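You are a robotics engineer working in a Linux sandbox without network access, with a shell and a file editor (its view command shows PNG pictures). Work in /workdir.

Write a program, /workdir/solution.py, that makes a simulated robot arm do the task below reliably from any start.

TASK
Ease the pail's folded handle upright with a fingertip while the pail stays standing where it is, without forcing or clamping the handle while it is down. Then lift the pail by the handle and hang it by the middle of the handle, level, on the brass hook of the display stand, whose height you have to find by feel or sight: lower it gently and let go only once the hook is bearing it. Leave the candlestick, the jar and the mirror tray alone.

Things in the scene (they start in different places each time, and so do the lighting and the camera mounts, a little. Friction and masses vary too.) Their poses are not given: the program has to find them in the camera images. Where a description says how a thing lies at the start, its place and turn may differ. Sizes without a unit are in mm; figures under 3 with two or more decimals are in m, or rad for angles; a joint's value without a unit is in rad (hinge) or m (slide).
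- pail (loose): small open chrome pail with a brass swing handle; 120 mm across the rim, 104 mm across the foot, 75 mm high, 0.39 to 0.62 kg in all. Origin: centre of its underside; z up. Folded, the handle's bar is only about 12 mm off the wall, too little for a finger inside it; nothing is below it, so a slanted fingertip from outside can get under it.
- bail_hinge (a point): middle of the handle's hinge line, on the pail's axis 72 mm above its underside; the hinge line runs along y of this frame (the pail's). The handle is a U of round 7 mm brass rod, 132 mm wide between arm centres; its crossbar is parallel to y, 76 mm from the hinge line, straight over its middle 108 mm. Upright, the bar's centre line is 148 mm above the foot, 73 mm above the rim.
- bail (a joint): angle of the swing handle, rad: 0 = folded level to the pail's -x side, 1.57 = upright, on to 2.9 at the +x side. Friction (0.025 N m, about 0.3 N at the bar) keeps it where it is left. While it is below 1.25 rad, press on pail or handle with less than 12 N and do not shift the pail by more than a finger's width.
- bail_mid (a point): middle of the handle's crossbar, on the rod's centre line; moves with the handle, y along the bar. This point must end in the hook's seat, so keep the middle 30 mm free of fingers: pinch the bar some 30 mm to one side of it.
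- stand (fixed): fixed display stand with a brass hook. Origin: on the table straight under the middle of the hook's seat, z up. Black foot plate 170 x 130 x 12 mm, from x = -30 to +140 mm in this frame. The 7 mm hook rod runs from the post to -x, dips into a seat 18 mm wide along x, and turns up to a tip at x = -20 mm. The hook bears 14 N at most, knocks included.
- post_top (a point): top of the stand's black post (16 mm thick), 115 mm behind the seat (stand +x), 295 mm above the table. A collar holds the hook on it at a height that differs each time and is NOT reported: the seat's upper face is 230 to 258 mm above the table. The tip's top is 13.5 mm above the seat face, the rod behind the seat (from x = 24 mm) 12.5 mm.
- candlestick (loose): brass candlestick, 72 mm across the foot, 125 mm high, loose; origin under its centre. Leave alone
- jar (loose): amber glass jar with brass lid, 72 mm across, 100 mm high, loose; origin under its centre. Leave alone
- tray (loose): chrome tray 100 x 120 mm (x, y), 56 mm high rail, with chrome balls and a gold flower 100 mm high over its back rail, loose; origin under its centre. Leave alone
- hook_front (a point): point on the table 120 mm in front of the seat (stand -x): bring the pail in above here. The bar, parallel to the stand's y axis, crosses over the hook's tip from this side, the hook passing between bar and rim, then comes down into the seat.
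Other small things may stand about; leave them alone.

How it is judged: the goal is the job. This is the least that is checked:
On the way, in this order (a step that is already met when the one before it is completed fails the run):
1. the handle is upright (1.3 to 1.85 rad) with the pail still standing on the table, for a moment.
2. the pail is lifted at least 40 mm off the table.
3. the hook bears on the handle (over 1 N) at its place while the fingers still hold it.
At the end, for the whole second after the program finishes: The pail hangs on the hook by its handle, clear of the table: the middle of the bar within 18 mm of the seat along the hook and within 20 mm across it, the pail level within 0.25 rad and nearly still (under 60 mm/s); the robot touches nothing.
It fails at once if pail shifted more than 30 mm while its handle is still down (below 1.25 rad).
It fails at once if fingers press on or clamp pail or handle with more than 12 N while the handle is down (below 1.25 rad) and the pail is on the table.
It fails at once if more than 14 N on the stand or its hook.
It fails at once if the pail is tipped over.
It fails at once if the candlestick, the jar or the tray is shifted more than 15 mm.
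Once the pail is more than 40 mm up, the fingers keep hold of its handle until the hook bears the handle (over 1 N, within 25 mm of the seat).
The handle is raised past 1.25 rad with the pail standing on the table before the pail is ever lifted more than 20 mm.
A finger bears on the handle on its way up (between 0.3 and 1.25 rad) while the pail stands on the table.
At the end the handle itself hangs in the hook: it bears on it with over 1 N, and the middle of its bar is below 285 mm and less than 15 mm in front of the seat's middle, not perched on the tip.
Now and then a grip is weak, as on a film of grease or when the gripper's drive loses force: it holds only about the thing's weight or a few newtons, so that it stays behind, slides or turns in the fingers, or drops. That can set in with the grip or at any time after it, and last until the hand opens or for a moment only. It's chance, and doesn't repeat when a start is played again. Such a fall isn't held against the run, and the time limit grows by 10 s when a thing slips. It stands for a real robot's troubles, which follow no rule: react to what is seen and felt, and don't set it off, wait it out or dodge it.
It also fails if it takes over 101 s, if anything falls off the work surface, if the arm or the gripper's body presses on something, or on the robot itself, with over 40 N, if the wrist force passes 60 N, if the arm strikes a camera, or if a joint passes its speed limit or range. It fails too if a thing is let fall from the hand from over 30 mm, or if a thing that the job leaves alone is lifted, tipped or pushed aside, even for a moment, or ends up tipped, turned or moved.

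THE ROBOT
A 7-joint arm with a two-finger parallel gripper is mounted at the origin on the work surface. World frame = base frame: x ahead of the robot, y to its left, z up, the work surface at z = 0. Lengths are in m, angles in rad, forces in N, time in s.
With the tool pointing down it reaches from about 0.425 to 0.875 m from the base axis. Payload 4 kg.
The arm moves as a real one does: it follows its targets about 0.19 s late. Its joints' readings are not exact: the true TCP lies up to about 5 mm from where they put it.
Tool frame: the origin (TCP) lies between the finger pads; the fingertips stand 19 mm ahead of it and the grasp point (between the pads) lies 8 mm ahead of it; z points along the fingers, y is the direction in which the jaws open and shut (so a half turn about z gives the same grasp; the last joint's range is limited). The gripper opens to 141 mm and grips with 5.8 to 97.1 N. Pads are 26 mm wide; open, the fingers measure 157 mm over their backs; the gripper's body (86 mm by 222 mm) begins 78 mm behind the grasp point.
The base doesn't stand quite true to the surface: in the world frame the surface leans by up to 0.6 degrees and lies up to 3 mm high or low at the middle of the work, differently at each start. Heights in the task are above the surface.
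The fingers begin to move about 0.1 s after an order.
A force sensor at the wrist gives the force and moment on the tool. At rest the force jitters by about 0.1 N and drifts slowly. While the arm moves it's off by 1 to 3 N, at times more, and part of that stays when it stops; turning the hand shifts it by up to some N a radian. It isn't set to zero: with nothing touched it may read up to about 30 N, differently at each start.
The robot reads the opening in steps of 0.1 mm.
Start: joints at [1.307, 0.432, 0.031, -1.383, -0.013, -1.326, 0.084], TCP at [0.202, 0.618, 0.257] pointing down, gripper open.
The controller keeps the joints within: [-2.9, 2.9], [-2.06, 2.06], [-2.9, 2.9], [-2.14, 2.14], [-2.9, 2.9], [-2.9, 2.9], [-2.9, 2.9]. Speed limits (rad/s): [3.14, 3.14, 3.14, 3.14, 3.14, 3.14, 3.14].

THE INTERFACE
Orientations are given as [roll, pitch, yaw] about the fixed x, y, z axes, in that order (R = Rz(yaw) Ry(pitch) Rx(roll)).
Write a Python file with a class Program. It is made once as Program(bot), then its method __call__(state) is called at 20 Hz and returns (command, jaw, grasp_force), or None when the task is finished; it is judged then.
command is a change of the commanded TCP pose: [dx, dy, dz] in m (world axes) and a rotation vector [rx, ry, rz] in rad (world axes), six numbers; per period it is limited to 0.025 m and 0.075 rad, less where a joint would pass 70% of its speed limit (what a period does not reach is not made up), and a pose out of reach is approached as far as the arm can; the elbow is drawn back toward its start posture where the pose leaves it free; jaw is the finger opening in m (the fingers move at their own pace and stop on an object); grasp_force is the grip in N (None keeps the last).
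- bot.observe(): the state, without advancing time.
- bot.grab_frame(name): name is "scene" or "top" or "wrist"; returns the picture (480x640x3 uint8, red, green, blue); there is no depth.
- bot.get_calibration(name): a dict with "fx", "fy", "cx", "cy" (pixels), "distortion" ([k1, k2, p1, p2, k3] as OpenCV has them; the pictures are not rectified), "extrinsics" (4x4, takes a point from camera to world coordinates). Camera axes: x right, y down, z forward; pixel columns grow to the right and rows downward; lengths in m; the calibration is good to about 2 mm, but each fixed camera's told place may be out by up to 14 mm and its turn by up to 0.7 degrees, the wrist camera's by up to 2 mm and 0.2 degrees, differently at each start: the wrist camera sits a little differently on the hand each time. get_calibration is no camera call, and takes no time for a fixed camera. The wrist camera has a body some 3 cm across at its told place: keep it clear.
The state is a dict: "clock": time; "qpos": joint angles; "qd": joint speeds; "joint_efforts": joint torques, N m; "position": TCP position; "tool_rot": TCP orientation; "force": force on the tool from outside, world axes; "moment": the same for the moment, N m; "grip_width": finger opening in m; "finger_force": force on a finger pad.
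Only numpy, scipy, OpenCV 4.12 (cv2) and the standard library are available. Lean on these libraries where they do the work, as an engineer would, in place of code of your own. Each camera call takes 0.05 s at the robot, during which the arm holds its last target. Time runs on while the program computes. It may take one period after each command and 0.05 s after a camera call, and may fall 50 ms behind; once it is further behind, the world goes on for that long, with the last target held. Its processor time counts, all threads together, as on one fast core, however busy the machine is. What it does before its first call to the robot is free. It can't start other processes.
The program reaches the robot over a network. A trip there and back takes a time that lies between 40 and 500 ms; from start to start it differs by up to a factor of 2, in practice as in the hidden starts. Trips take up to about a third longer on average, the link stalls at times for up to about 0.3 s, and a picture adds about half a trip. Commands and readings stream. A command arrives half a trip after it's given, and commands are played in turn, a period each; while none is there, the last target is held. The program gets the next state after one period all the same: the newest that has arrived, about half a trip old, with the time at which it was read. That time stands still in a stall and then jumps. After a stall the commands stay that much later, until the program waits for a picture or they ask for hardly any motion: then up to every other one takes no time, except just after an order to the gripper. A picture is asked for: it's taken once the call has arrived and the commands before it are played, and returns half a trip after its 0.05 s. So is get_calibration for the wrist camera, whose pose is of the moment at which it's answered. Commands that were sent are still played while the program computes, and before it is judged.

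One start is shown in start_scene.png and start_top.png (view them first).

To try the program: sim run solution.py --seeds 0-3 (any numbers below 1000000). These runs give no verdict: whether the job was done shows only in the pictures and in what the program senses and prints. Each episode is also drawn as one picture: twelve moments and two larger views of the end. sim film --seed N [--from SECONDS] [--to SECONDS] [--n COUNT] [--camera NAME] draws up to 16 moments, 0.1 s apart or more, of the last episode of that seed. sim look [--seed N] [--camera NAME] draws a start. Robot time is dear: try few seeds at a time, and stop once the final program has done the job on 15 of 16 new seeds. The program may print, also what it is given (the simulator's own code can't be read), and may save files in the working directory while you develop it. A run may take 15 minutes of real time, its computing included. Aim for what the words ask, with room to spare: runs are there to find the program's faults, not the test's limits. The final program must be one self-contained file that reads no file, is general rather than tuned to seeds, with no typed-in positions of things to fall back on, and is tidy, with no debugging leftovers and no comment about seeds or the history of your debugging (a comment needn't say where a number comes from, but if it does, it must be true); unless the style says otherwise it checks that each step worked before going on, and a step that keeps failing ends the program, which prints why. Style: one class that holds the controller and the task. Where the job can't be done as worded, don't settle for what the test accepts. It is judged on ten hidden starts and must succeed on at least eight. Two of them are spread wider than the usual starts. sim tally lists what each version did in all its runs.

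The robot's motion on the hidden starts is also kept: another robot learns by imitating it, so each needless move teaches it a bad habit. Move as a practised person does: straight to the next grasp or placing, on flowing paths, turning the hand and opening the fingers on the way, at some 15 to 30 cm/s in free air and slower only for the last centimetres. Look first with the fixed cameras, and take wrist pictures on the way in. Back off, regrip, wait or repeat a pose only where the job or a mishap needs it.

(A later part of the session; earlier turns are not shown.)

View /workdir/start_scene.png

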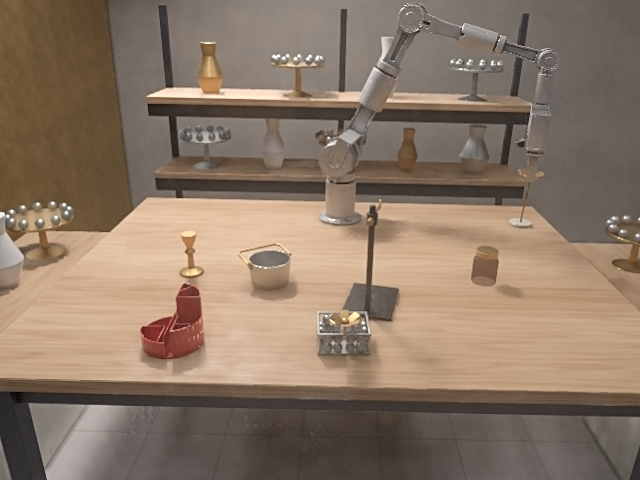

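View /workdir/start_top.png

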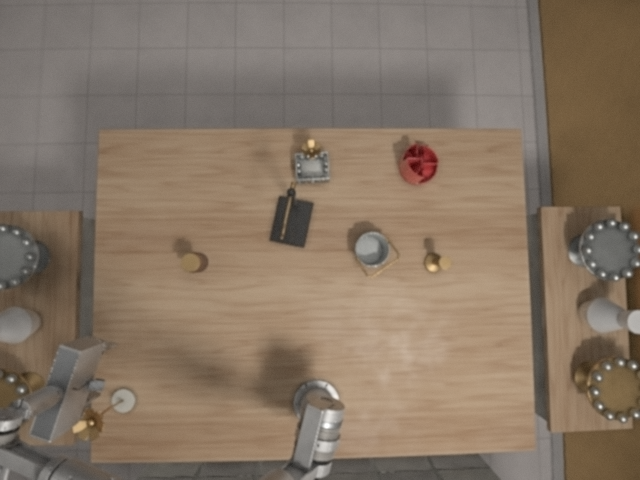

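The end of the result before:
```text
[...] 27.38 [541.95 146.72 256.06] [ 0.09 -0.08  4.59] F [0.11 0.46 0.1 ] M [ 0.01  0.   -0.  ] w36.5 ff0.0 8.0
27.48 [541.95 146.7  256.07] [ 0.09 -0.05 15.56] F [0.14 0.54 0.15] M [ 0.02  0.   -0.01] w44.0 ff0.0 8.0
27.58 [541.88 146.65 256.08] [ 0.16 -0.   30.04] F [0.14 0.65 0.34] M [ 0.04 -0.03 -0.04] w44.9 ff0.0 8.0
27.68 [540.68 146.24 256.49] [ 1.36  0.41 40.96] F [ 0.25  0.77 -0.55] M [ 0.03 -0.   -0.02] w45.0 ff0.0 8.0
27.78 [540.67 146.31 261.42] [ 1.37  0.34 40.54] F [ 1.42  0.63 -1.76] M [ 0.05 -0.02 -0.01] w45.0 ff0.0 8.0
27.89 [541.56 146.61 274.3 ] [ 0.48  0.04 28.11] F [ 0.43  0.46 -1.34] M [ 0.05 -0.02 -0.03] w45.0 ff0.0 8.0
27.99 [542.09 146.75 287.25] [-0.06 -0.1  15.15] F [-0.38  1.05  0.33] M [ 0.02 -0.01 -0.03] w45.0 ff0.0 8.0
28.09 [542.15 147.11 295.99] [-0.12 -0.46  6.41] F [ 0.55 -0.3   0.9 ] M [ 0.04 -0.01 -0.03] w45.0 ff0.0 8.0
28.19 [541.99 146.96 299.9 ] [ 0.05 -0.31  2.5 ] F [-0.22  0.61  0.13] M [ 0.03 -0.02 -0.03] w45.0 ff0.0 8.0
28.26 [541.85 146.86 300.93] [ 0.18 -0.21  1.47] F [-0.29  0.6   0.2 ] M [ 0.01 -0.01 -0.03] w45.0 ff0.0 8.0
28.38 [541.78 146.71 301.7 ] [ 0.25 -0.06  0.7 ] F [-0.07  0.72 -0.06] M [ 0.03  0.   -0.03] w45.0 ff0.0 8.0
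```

```bash
cd /workdir && cat > s1.py <<'E'
import pickle,sys,numpy as np,cv2
exec(open('solution.py').read())
np.set_printoptions(precision=4,suppress=True,linewidth=170)
def views(seed):
    D=pickle.load(open('d/r%s.pkl'%seed,'rb'))
    W=[p for p in D['pics'] if p['name']=='wrist']
    return D,W,[make_view(p['im'],D['wrist'],matrix(p['st']['position'],p['st']['tool_rot'])@D['mount'],WRIST_ROWS) for p in W]
if __name__=='__main__':
    D,W,V=views(104)
    v=V[2];seat=np.array([0.5426,0.177,0.2524,-0.0549])
    def model(p):
        rot = turn(p[3]).as_matrix().T
        return [(p[:3] + HOOK @ rot, v.brass, ROD_R), (p[:3] + HOOK_TIP @ rot, -v.warm, 0),(p[:3] + COLLAR @ rot, v.warm, 0)]
    for dz in np.arange(-.008,.0081,.002):
        print(dz,*fit_edges(v, model, seat+[0,0,dz,0], np.array([0.005, 0.005, 0.008, 0.05]), (24, 10, 4, 2.5)))
    p,_=fit_edges(v, model, seat, np.array([0.005, 0.005, 0.008, 0.05]), (24, 10, 4, 2.5))
    im=cv2.resize(W[2]['im'][140:300,220:640],None,fx=3,fy=3,interpolation=cv2.INTER_CUBIC)[...,::-1].copy()
    raw=im.copy()
    for q,c in((p,(0,0,255)),(np.r_[.5443,.1766,.2498,p[3]],(0,255,0))):
      for o in model(q):
        for u in project(v,o[0][0]): cv2.circle(im,tuple(((u+.5-[220,140])*3).astype(int)),1,c,-1)
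    w=cv2.resize(v.warm[140:300,220:640],None,fx=3,fy=3);w=cv2.cvtColor(np.clip(w*250,0,255).astype(np.uint8),cv2.COLOR_GRAY2BGR)
    cv2.imwrite('a.png',np.vstack([raw,im,w]))
E
python3 s1.py; ls d | grep '^r'
```

View /workdir/a.png

```text
-0.008 [ 0.5403  0.175   0.2394 -0.0547] [np.float64(0.8846153846153846), np.float64(1.0), np.float64(0.5333333333333333)]
-0.006 [ 0.5408  0.1756  0.2429 -0.0562] [np.float64(0.8846153846153846), np.float64(1.0), np.float64(0.2)]
-0.004 [ 0.5408  0.1757  0.243  -0.0563] [np.float64(0.8846153846153846), np.float64(1.0), np.float64(0.2)]
-0.002 [ 0.5403  0.175   0.2394 -0.0544] [np.float64(0.7692307692307693), np.float64(1.0), np.float64(0.5333333333333333)]
0.0 [ 0.5405  0.1753  0.2412 -0.0564] [np.float64(0.8076923076923077), np.float64(0.8888888888888888), np.float64(0.3333333333333333)]
0.002 [ 0.5403  0.175   0.2395 -0.0544] [np.float64(0.7692307692307693), np.float64(1.0), np.float64(0.5333333333333333)]
0.004 [ 0.5417  0.1769  0.2497 -0.0574] [np.float64(0.8846153846153846), np.float64(1.0), np.float64(0.6)]
0.006 [ 0.5417  0.1769  0.2498 -0.0572] [np.float64(0.8846153846153846), np.float64(1.0), np.float64(0.6)]
0.008 [ 0.5417  0.177   0.2498 -0.0571] [np.float64(0.8846153846153846), np.float64(1.0), np.float64(0.6)]
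r0.pkl
r1.pkl
r10.pkl
r104.pkl
r11.pkl
r12.pkl
r13.pkl
r14.pkl
r15.pkl
r16.pkl
r17.pkl
r18.pkl
r19.pkl
r2.pkl
r20.pkl
r21.pkl
r22.pkl
r23.pkl
r24.pkl
r25.pkl
r26.pkl
r27.pkl
r28.pkl
r29.pkl
r3.pkl
r30.pkl
r31.pkl
r32.pkl
r33.pkl
r34.pkl
r4.pkl
r5.pkl
r6.pkl
r7.pkl
r8.pkl
r9.pkl
```

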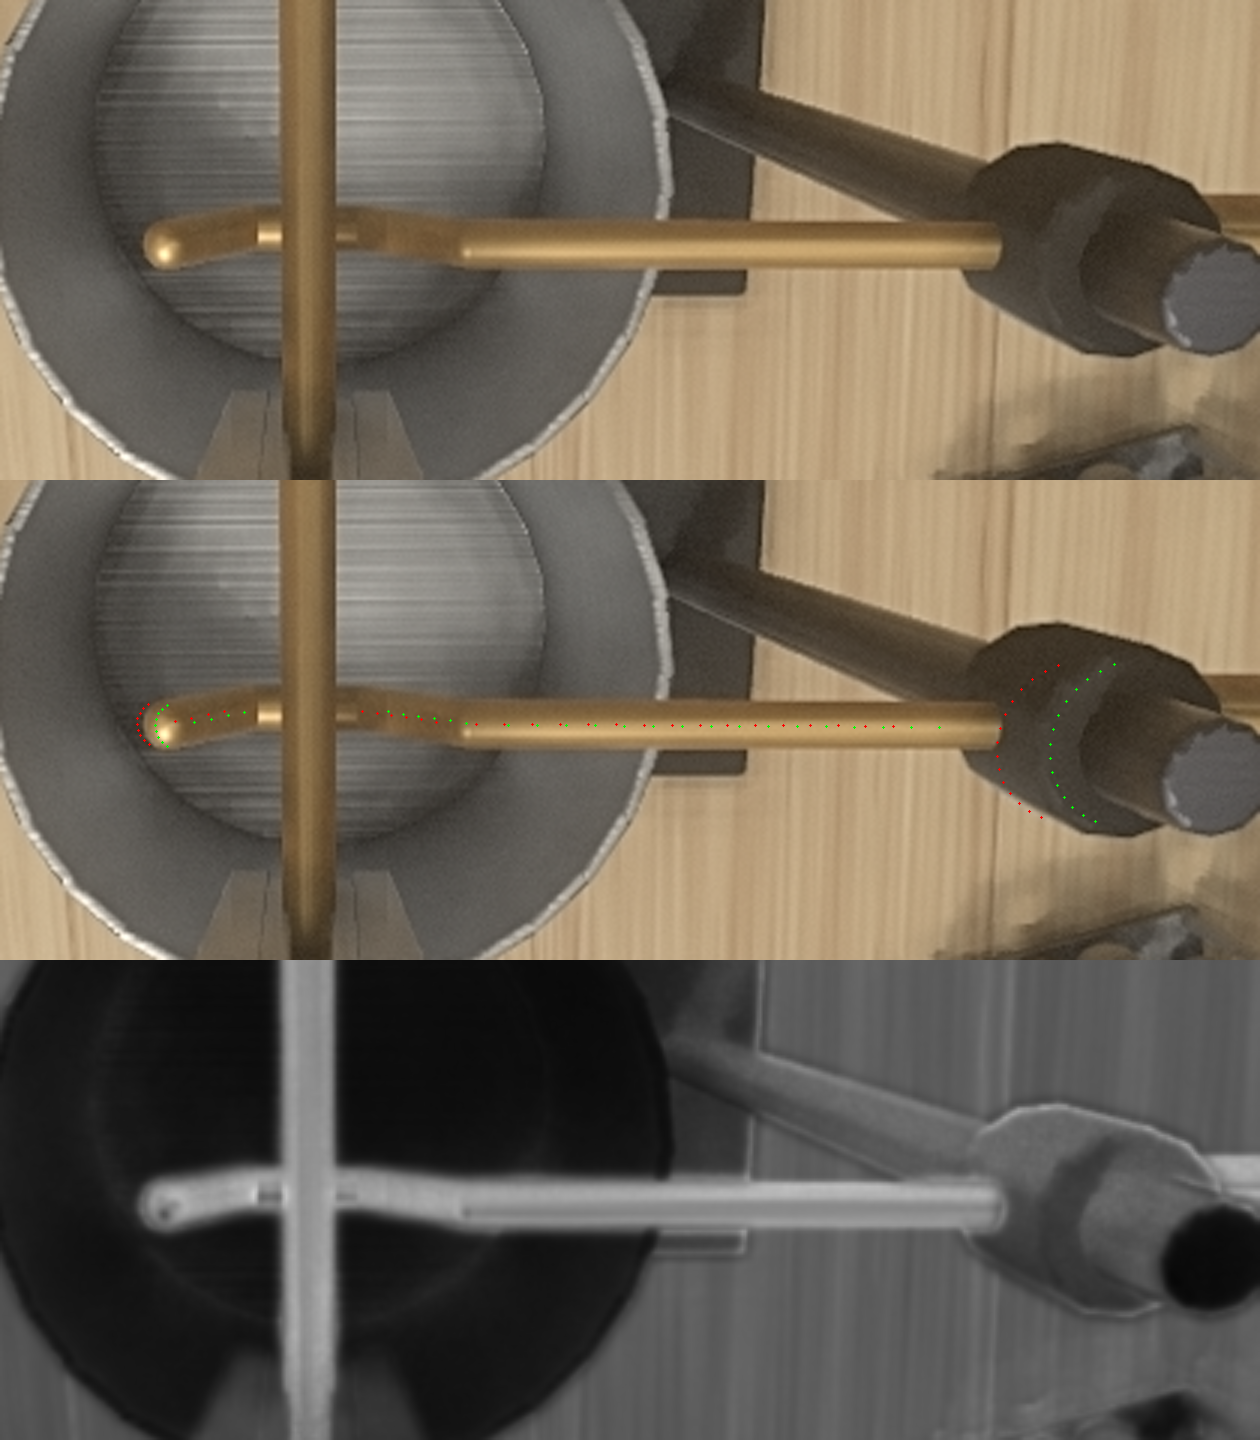

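```bash
cd /workdir && cat > s2.py <<'E'
exec(open('s1.py').read().split("if __name__")[0])
import glob,os
PHI=np.linspace(0.8,-0.8,9)+np.array([[0],[-0.01]])
END=np.stack([POST_X-np.sqrt(COLLAR_R**2-(ROD_R*np.sin(PHI))**2),ROD_R*np.sin(PHI),0.009+ROD_R*np.cos(PHI)],-1)
def fit(v,seat,mode,reach=(24,10,4,2.5)):
    ob=-v.warm
    def model(p):
        rot = turn(p[3]).as_matrix().T
        m=[(p[:3] + HOOK @ rot, v.brass, ROD_R), (p[:3] + HOOK_TIP @ rot, ob, 0)]
        if 'c' in mode: m.append((p[:3] + COLLAR @ rot, v.warm, 0))
        if 'e' in mode: m.append((p[:3] + END @ rot, v.light, 0))
        return m
    return fit_edges(v, model, seat, np.array([0.005, 0.005, 0.008, 0.05]), reach)
def cases():
  for seed in [4,5,6,7,8,9,10,11,12,13,14,15,22,23,24,25,28,30,31,32,33,34,104]:
    D,W,V=views(seed)
    L=D['log']
    idx=[i for i,w in enumerate(W) if w['st']['grip_width']<0.009 and w['st']['finger_force']>20]
    if len(idx)<2: print(seed,'skip');continue
    i=idx[-1];v=V[i];st=W[i]['st']
    P=Program.__new__(Program);P.aim=np.r_[st['position'],st['tool_rot'],0]
    bar=P.bar_in_hand(v)
    if bar is None: print(seed,'nobar');continue
    aft=[s for s,a,q in L if s['clock']>st['clock']]
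    k=next((j for j,s in enumerate(aft) if s['finger_force']<3),None)
    z=aft[k-6]['position'][2]+bar[2]-st['position'][2]-ROD_R
    yaw=wrap(st['tool_rot'][2]-np.pi/2*np.sign(np.sin(st['tool_rot'][2])))
    yield seed,v,np.r_[bar[:2],z,yaw],W[i]
if __name__=='__main__':
  R={m:[] for m in('c','e')}
  for seed,v,t,w in cases():
    s='%3d z%.4f '%(seed,t[2])
    for m in R:
        r=[fit(v,t+[0,0,dz,0],m) for dz in(-.01,-.005,0,.005,.01)]
        e=np.array([(p[2]-t[2])*1e3 for p,_ in r]);R[m].append(e)
        s+=' | %s %s sh %.2f'%(m,np.round(e,1),min(min(x) for _,x in r))
    print(s)
  for m in R: print(m,np.median(R[m]),np.std(R[m]))
E
python3 s2.py
```

```text
4 skip
5 skip
6 skip
7 skip
  8 z0.2391  | c [-1.2 -1.1 -1.1 -1.2 -1.1] sh 0.56 | e [-3.2 -3.2  3.  17.  17. ] sh 0.33
  9 z0.2561  | c [-0.3 -0.3 -0.3 -0.3 -0.3] sh 0.80 | e [-2.8 -2.8 -2.8 17.  17. ] sh 0.67
 10 z0.2394  | c [-0.8 -0.7 -0.7 -0.6 -0.6] sh 0.67 | e [-2.8 -2.8 16.6 16.6 16.6] sh 0.65
 11 z0.2395  | c [1. 1. 1. 1. 1.] sh 0.80 | e [-1.  -1.  17.6 17.7 17.8] sh 0.56
 12 z0.2579  | c [-0.1  0.   0.  -0.   0. ] sh 0.80 | e [-2.9 -2.9 -2.9 -2.9 17.1] sh 0.78
 13 z0.2566  | c [-0.5 -0.4 -0.4 -0.4 -0.4] sh 0.87 | e [-9.6 -9.  -8.7 16.8 16.8] sh 0.44
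 14 z0.2441  | c [1.5 1.4 1.4 1.5 1.5] sh 0.67 | e [-2.2 -9.  -2.2 -2.2 -2.2] sh 0.67
 15 z0.2415  | c [1.1 1.1 1.1 1.2 1.1] sh 0.80 | e [-1.5 -1.5 -1.5 17.6 17.5] sh 0.78
 22 z0.2286  | c [0.1 0.  0.1 0.  0.1] sh 0.96 | e [-15.4  -2.5  17.   17.   17. ] sh 0.44
 23 z0.2468  | c [0.4 0.4 0.5 0.5 0.4] sh 0.80 | e [ 7.6  7.6  7.4 17.5 17.4] sh 0.33
 24 z0.2460  | c [-0.3 -0.3 -0.3 -0.3 -0.3] sh 0.96 | e [-2.5 -2.5 -2.6 17.5 17.4] sh 0.78
 25 z0.2486  | c [1.6 1.6 1.6 1.6 1.5] sh 0.87 | e [-1.1 -1.1 17.9 17.9 17.9] sh 0.67
 28 z0.2365  | c [0.7 0.6 0.7 0.7 0.7] sh 0.93 | e [-2.1 -2.1 -2.1 17.5 17.5] sh 0.67
 30 z0.2277  | c [1.2 1.2 1.3 1.2 1.2] sh 0.87 | e [-8.3 -7.  18.8 18.9 18.8] sh 0.11
 31 z0.2469  | c [1.9 1.8 1.9 1.8 1.8] sh 0.73 | e [ 0.1 12.9 12.8 19.9 19.9] sh 0.44
 32 z0.2304  | c [0.3 0.3 0.3 0.3 0.4] sh 0.93 | e [-2.1 -2.  17.8 17.8 17.8] sh 0.77
 33 z0.2540  | c [ 1.1  1.2  1.2  1.2 21.2] sh 0.40 | e [-1.3 -1.2 18.4 18.4 18.4] sh 0.67
 34 z0.2447  | c [1.  1.  1.  1.1 1. ] sh 0.93 | e [-1.5 -1.5 17.8 17.7 17.7] sh 0.56
104 z0.2486  | c [-9.2 -9.2 -5.4 -9.   1.2] sh 0.13 | e [-0.1 -0.1 -0.1 -0.1 -0.1] sh 0.88
c 0.4696711333556369 2.9029452004324274
e 0.11374952088877288 10.249601371939656
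```

```bash
cd /workdir && cat > s3.py <<'E'
exec(open('s2.py').read().split("if __name__=='__main__':\n  R")[0])
C=list(cases())
T=[]
for seed,v,t,w in C:
    u=project(v,t[:3]+turn(t[3]).apply([.103,0,.0125])).astype(int)
    sl=np.s_[u[1]-35:u[1]+35,u[0]-50:u[0]+50]
    g=lambda a,k,o:cv2.cvtColor(np.clip((a[sl]-o)*k,0,255).astype(np.uint8),cv2.COLOR_GRAY2BGR)
    T.append(np.hstack([w['im'][sl][...,::-1],g(v.warm,250,0),g(v.brass,800,0),g(v.light+v.warm,100,3.5)]))
T=[cv2.resize(t,(600,105)) for t in T]
while len(T)%2:T.append(T[0]*0)
cv2.imwrite('a.png',np.vstack([np.hstack(T[i:i+2]) for i in range(0,len(T),2)]))
E
python3 s3.py
```

View /workdir/a.png

```text
4 skip
5 skip
6 skip
7 skip
```

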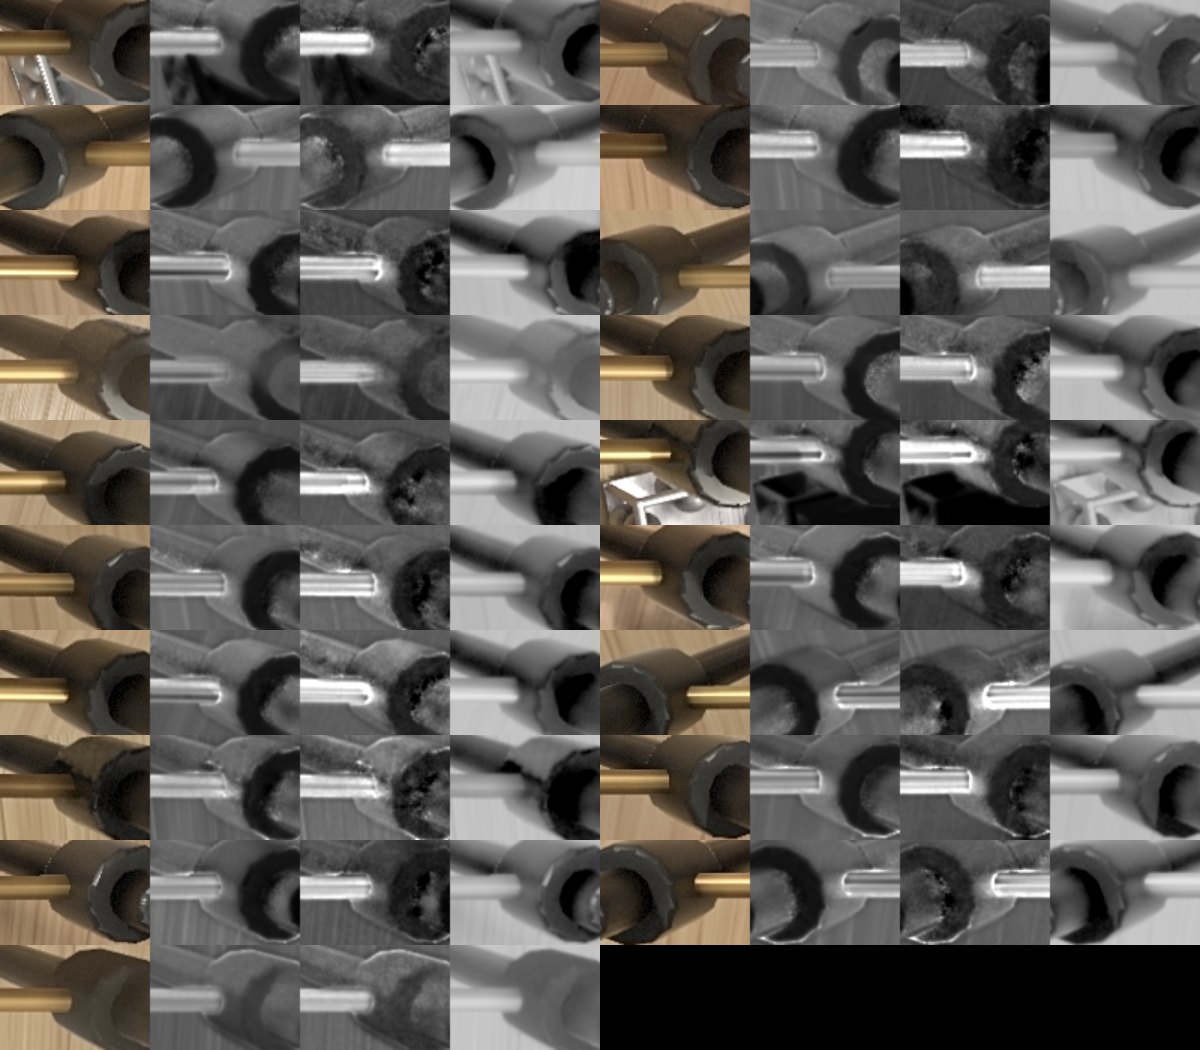

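```bash
cd /workdir && cat > s4.py <<'E'
exec(open('s2.py').read().split("if __name__=='__main__':\n  R")[0])
C=list(cases())
def end(w):
    PHI=np.linspace(w,-w,9)+np.array([[0],[-0.01]])
    return np.stack([POST_X-np.sqrt(COLLAR_R**2-(ROD_R*np.sin(PHI))**2),ROD_R*np.sin(PHI),0.009+ROD_R*np.cos(PHI)],-1)
def fit(v,seat,ch,E,reach=(24,10,4,2.5)):
    ob=-v.warm
    def model(p):
        rot = turn(p[3]).as_matrix().T
        return [(p[:3] + HOOK @ rot, v.brass, ROD_R), (p[:3] + HOOK_TIP @ rot, ob, 0),(p[:3] + E @ rot, ch, 0)]
    return fit_edges(v, model, seat, np.array([0.005, 0.005, 0.008, 0.05]), reach)
chs=dict(lin=lambda v:np.exp(v.light)*v.warm/100,linb=lambda v:np.exp(v.light)*v.brass/30,lin2=lambda v:np.exp(v.light+v.warm)/200)
for n,f in chs.items():
  for w in(.4,.7):
    E=end(w);R=[];S=[]
    for seed,v,t,_ in C:
        ch=f(v)
        r=[fit(v,t+[dx,dy,dz,0],ch,E) for dx,dy,dz in((0,0,-.012),(.003,.002,-.006),(0,0,0),(-.003,-.002,.006),(0,0,.012),(.003,0,.008),(-.003,0,-.008))]
        R.append([(p[2]-t[2])*1e3 for p,_ in r]);S.append([min(x) for _,x in r])
    R=np.array(R);S=np.array(S);m=np.median(R)
    print(n,w,'med %.1f'%m,'outl',(abs(R-m)>3).sum(0),'acc outl',((abs(R-m)>3)&(S>.4)).sum(),'rej',(S<=.4).sum(),'sd %.2f'%R[abs(R-m)<3].std()); print('  ',np.median(R,1).round(1))
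E
python3 s4.py
```

```text
4 skip
5 skip
6 skip
7 skip
lin 0.4 med -2.4 outl [3 5 4 9 9 7 2] acc outl 36 rej 4 sd 0.98
   [-3.2 -3.  -2.8 -0.9 -3.2 -3.1 -8.5 -2.6 -2.8  7.  -2.9 -1.6 -2.5 -2.2 -0.1 -2.4 -1.3 -2.2 -0.2]
lin 0.7 med -2.4 outl [3 5 4 9 8 6 2] acc outl 34 rej 3 sd 1.00
   [-3.5 -3.  -3.  -1.1 -3.5 -3.2 -8.6 -2.7 -3.   7.2 -3.  -1.8 -2.6 -1.8 -0.3 -2.4 -1.5 -2.  -0.3]
linb 0.4 med -3.0 outl [3 7 3 5 4 3 4] acc outl 26 rej 4 sd 1.13
   [-3.3 -3.8 -3.5 -1.3 -4.6 -4.1 -8.8 -3.  -3.6  7.1 -4.  -2.5 -3.  -1.8 -0.7 -3.2 -1.9 -2.7 -0.8]
linb 0.7 med -3.1 outl [2 7 2 4 5 4 2] acc outl 24 rej 4 sd 1.10
   [-3.8 -3.6 -3.3 -1.5 -4.4 -4.  -8.8 -3.1 -3.8  7.1 -4.1 -2.6 -2.9 -2.4 -0.8 -3.3 -1.5 -2.6 -0.9]
lin2 0.4 med -2.1 outl [ 4  3  4  7 11  7  3] acc outl 36 rej 6 sd 1.11
   [-3.2 -2.8 -2.7 -0.8 -2.9 -3.  -6.3 -1.5 -2.7  6.3 -2.6 -1.1 -2.1 -2.5  0.1 -2.1 -1.1 -3.8 -0.1]
lin2 0.7 med -2.0 outl [ 4  4  5  7 10  8  2] acc outl 36 rej 6 sd 1.06
   [-3.4 -2.9 -3.  -1.2 -3.2 -3.1 -9.4 -1.6 -2.8  7.4 -2.7 -1.2 -3.  -1.8 -0.2 -2.1 -1.3 -1.7 -0.2]
```

```bash
cd /workdir && cat > s5.py <<'E'
exec(open('s2.py').read().split("if __name__=='__main__':\n  R")[0])
import matplotlib; matplotlib.use('Agg'); import matplotlib.pyplot as plt
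C=list(cases())
PHI=np.linspace(.6,-.6,7)+np.array([[0],[-0.01]])
END=np.stack([POST_X-np.sqrt(COLLAR_R**2-(ROD_R*np.sin(PHI))**2),ROD_R*np.sin(PHI),0.009+ROD_R*np.cos(PHI)],-1)
fig,ax=plt.subplots(5,4,figsize=(16,12));ax=ax.ravel()
for a,(seed,v,t,_) in zip(ax,C):
    ob=-v.warm
    def model(p):
        rot = turn(p[3]).as_matrix().T
        return [(p[:3] + HOOK @ rot, v.brass, ROD_R), (p[:3] + HOOK_TIP @ rot, ob, 0)]
    p,sh=fit_edges(v,model,t+[0,0,.006,0],np.array([0.005, 0.005, 0.001, 0.05]),(24,10,4))
    rot=turn(p[3]).as_matrix().T
    ray=p[:3]+HOOK_TIP[0,4]@rot-v.pose[:3,3]
    S=p[:3]+np.arange(-.024,.0181,.00025)[:,None]*ray/ray[2]
    for O,ch,l in((END,v.light,'end light'),(END,v.warm,'end warm'),(END,v.brass*3,'end brass'),(COLLAR,v.warm,'collar')):
        i,o=(pixels(ch,project(v,S[:,None]+(O[0]+[d,0,0])@rot)) for d in(-.001,.001))
        a.plot((S[:,2]-t[2])*1e3,np.nanmean(i-o,1),label=l)
    a.set_title('%d %s'%(seed,np.round(sh,2)));a.grid();a.set_ylim(-.3,1)
ax[0].legend();plt.tight_layout();plt.savefig('a.png',dpi=80)
E
python3 s5.py
```

View /workdir/a.png

```text
Traceback (most recent call last):
  File "/workdir/s5.py", line 2, in <module>
    import matplotlib; matplotlib.use('Agg'); import matplotlib.pyplot as plt
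    ^^^^^^^^^^^^^^^^^
ModuleNotFoundError: No module named 'matplotlib'
```

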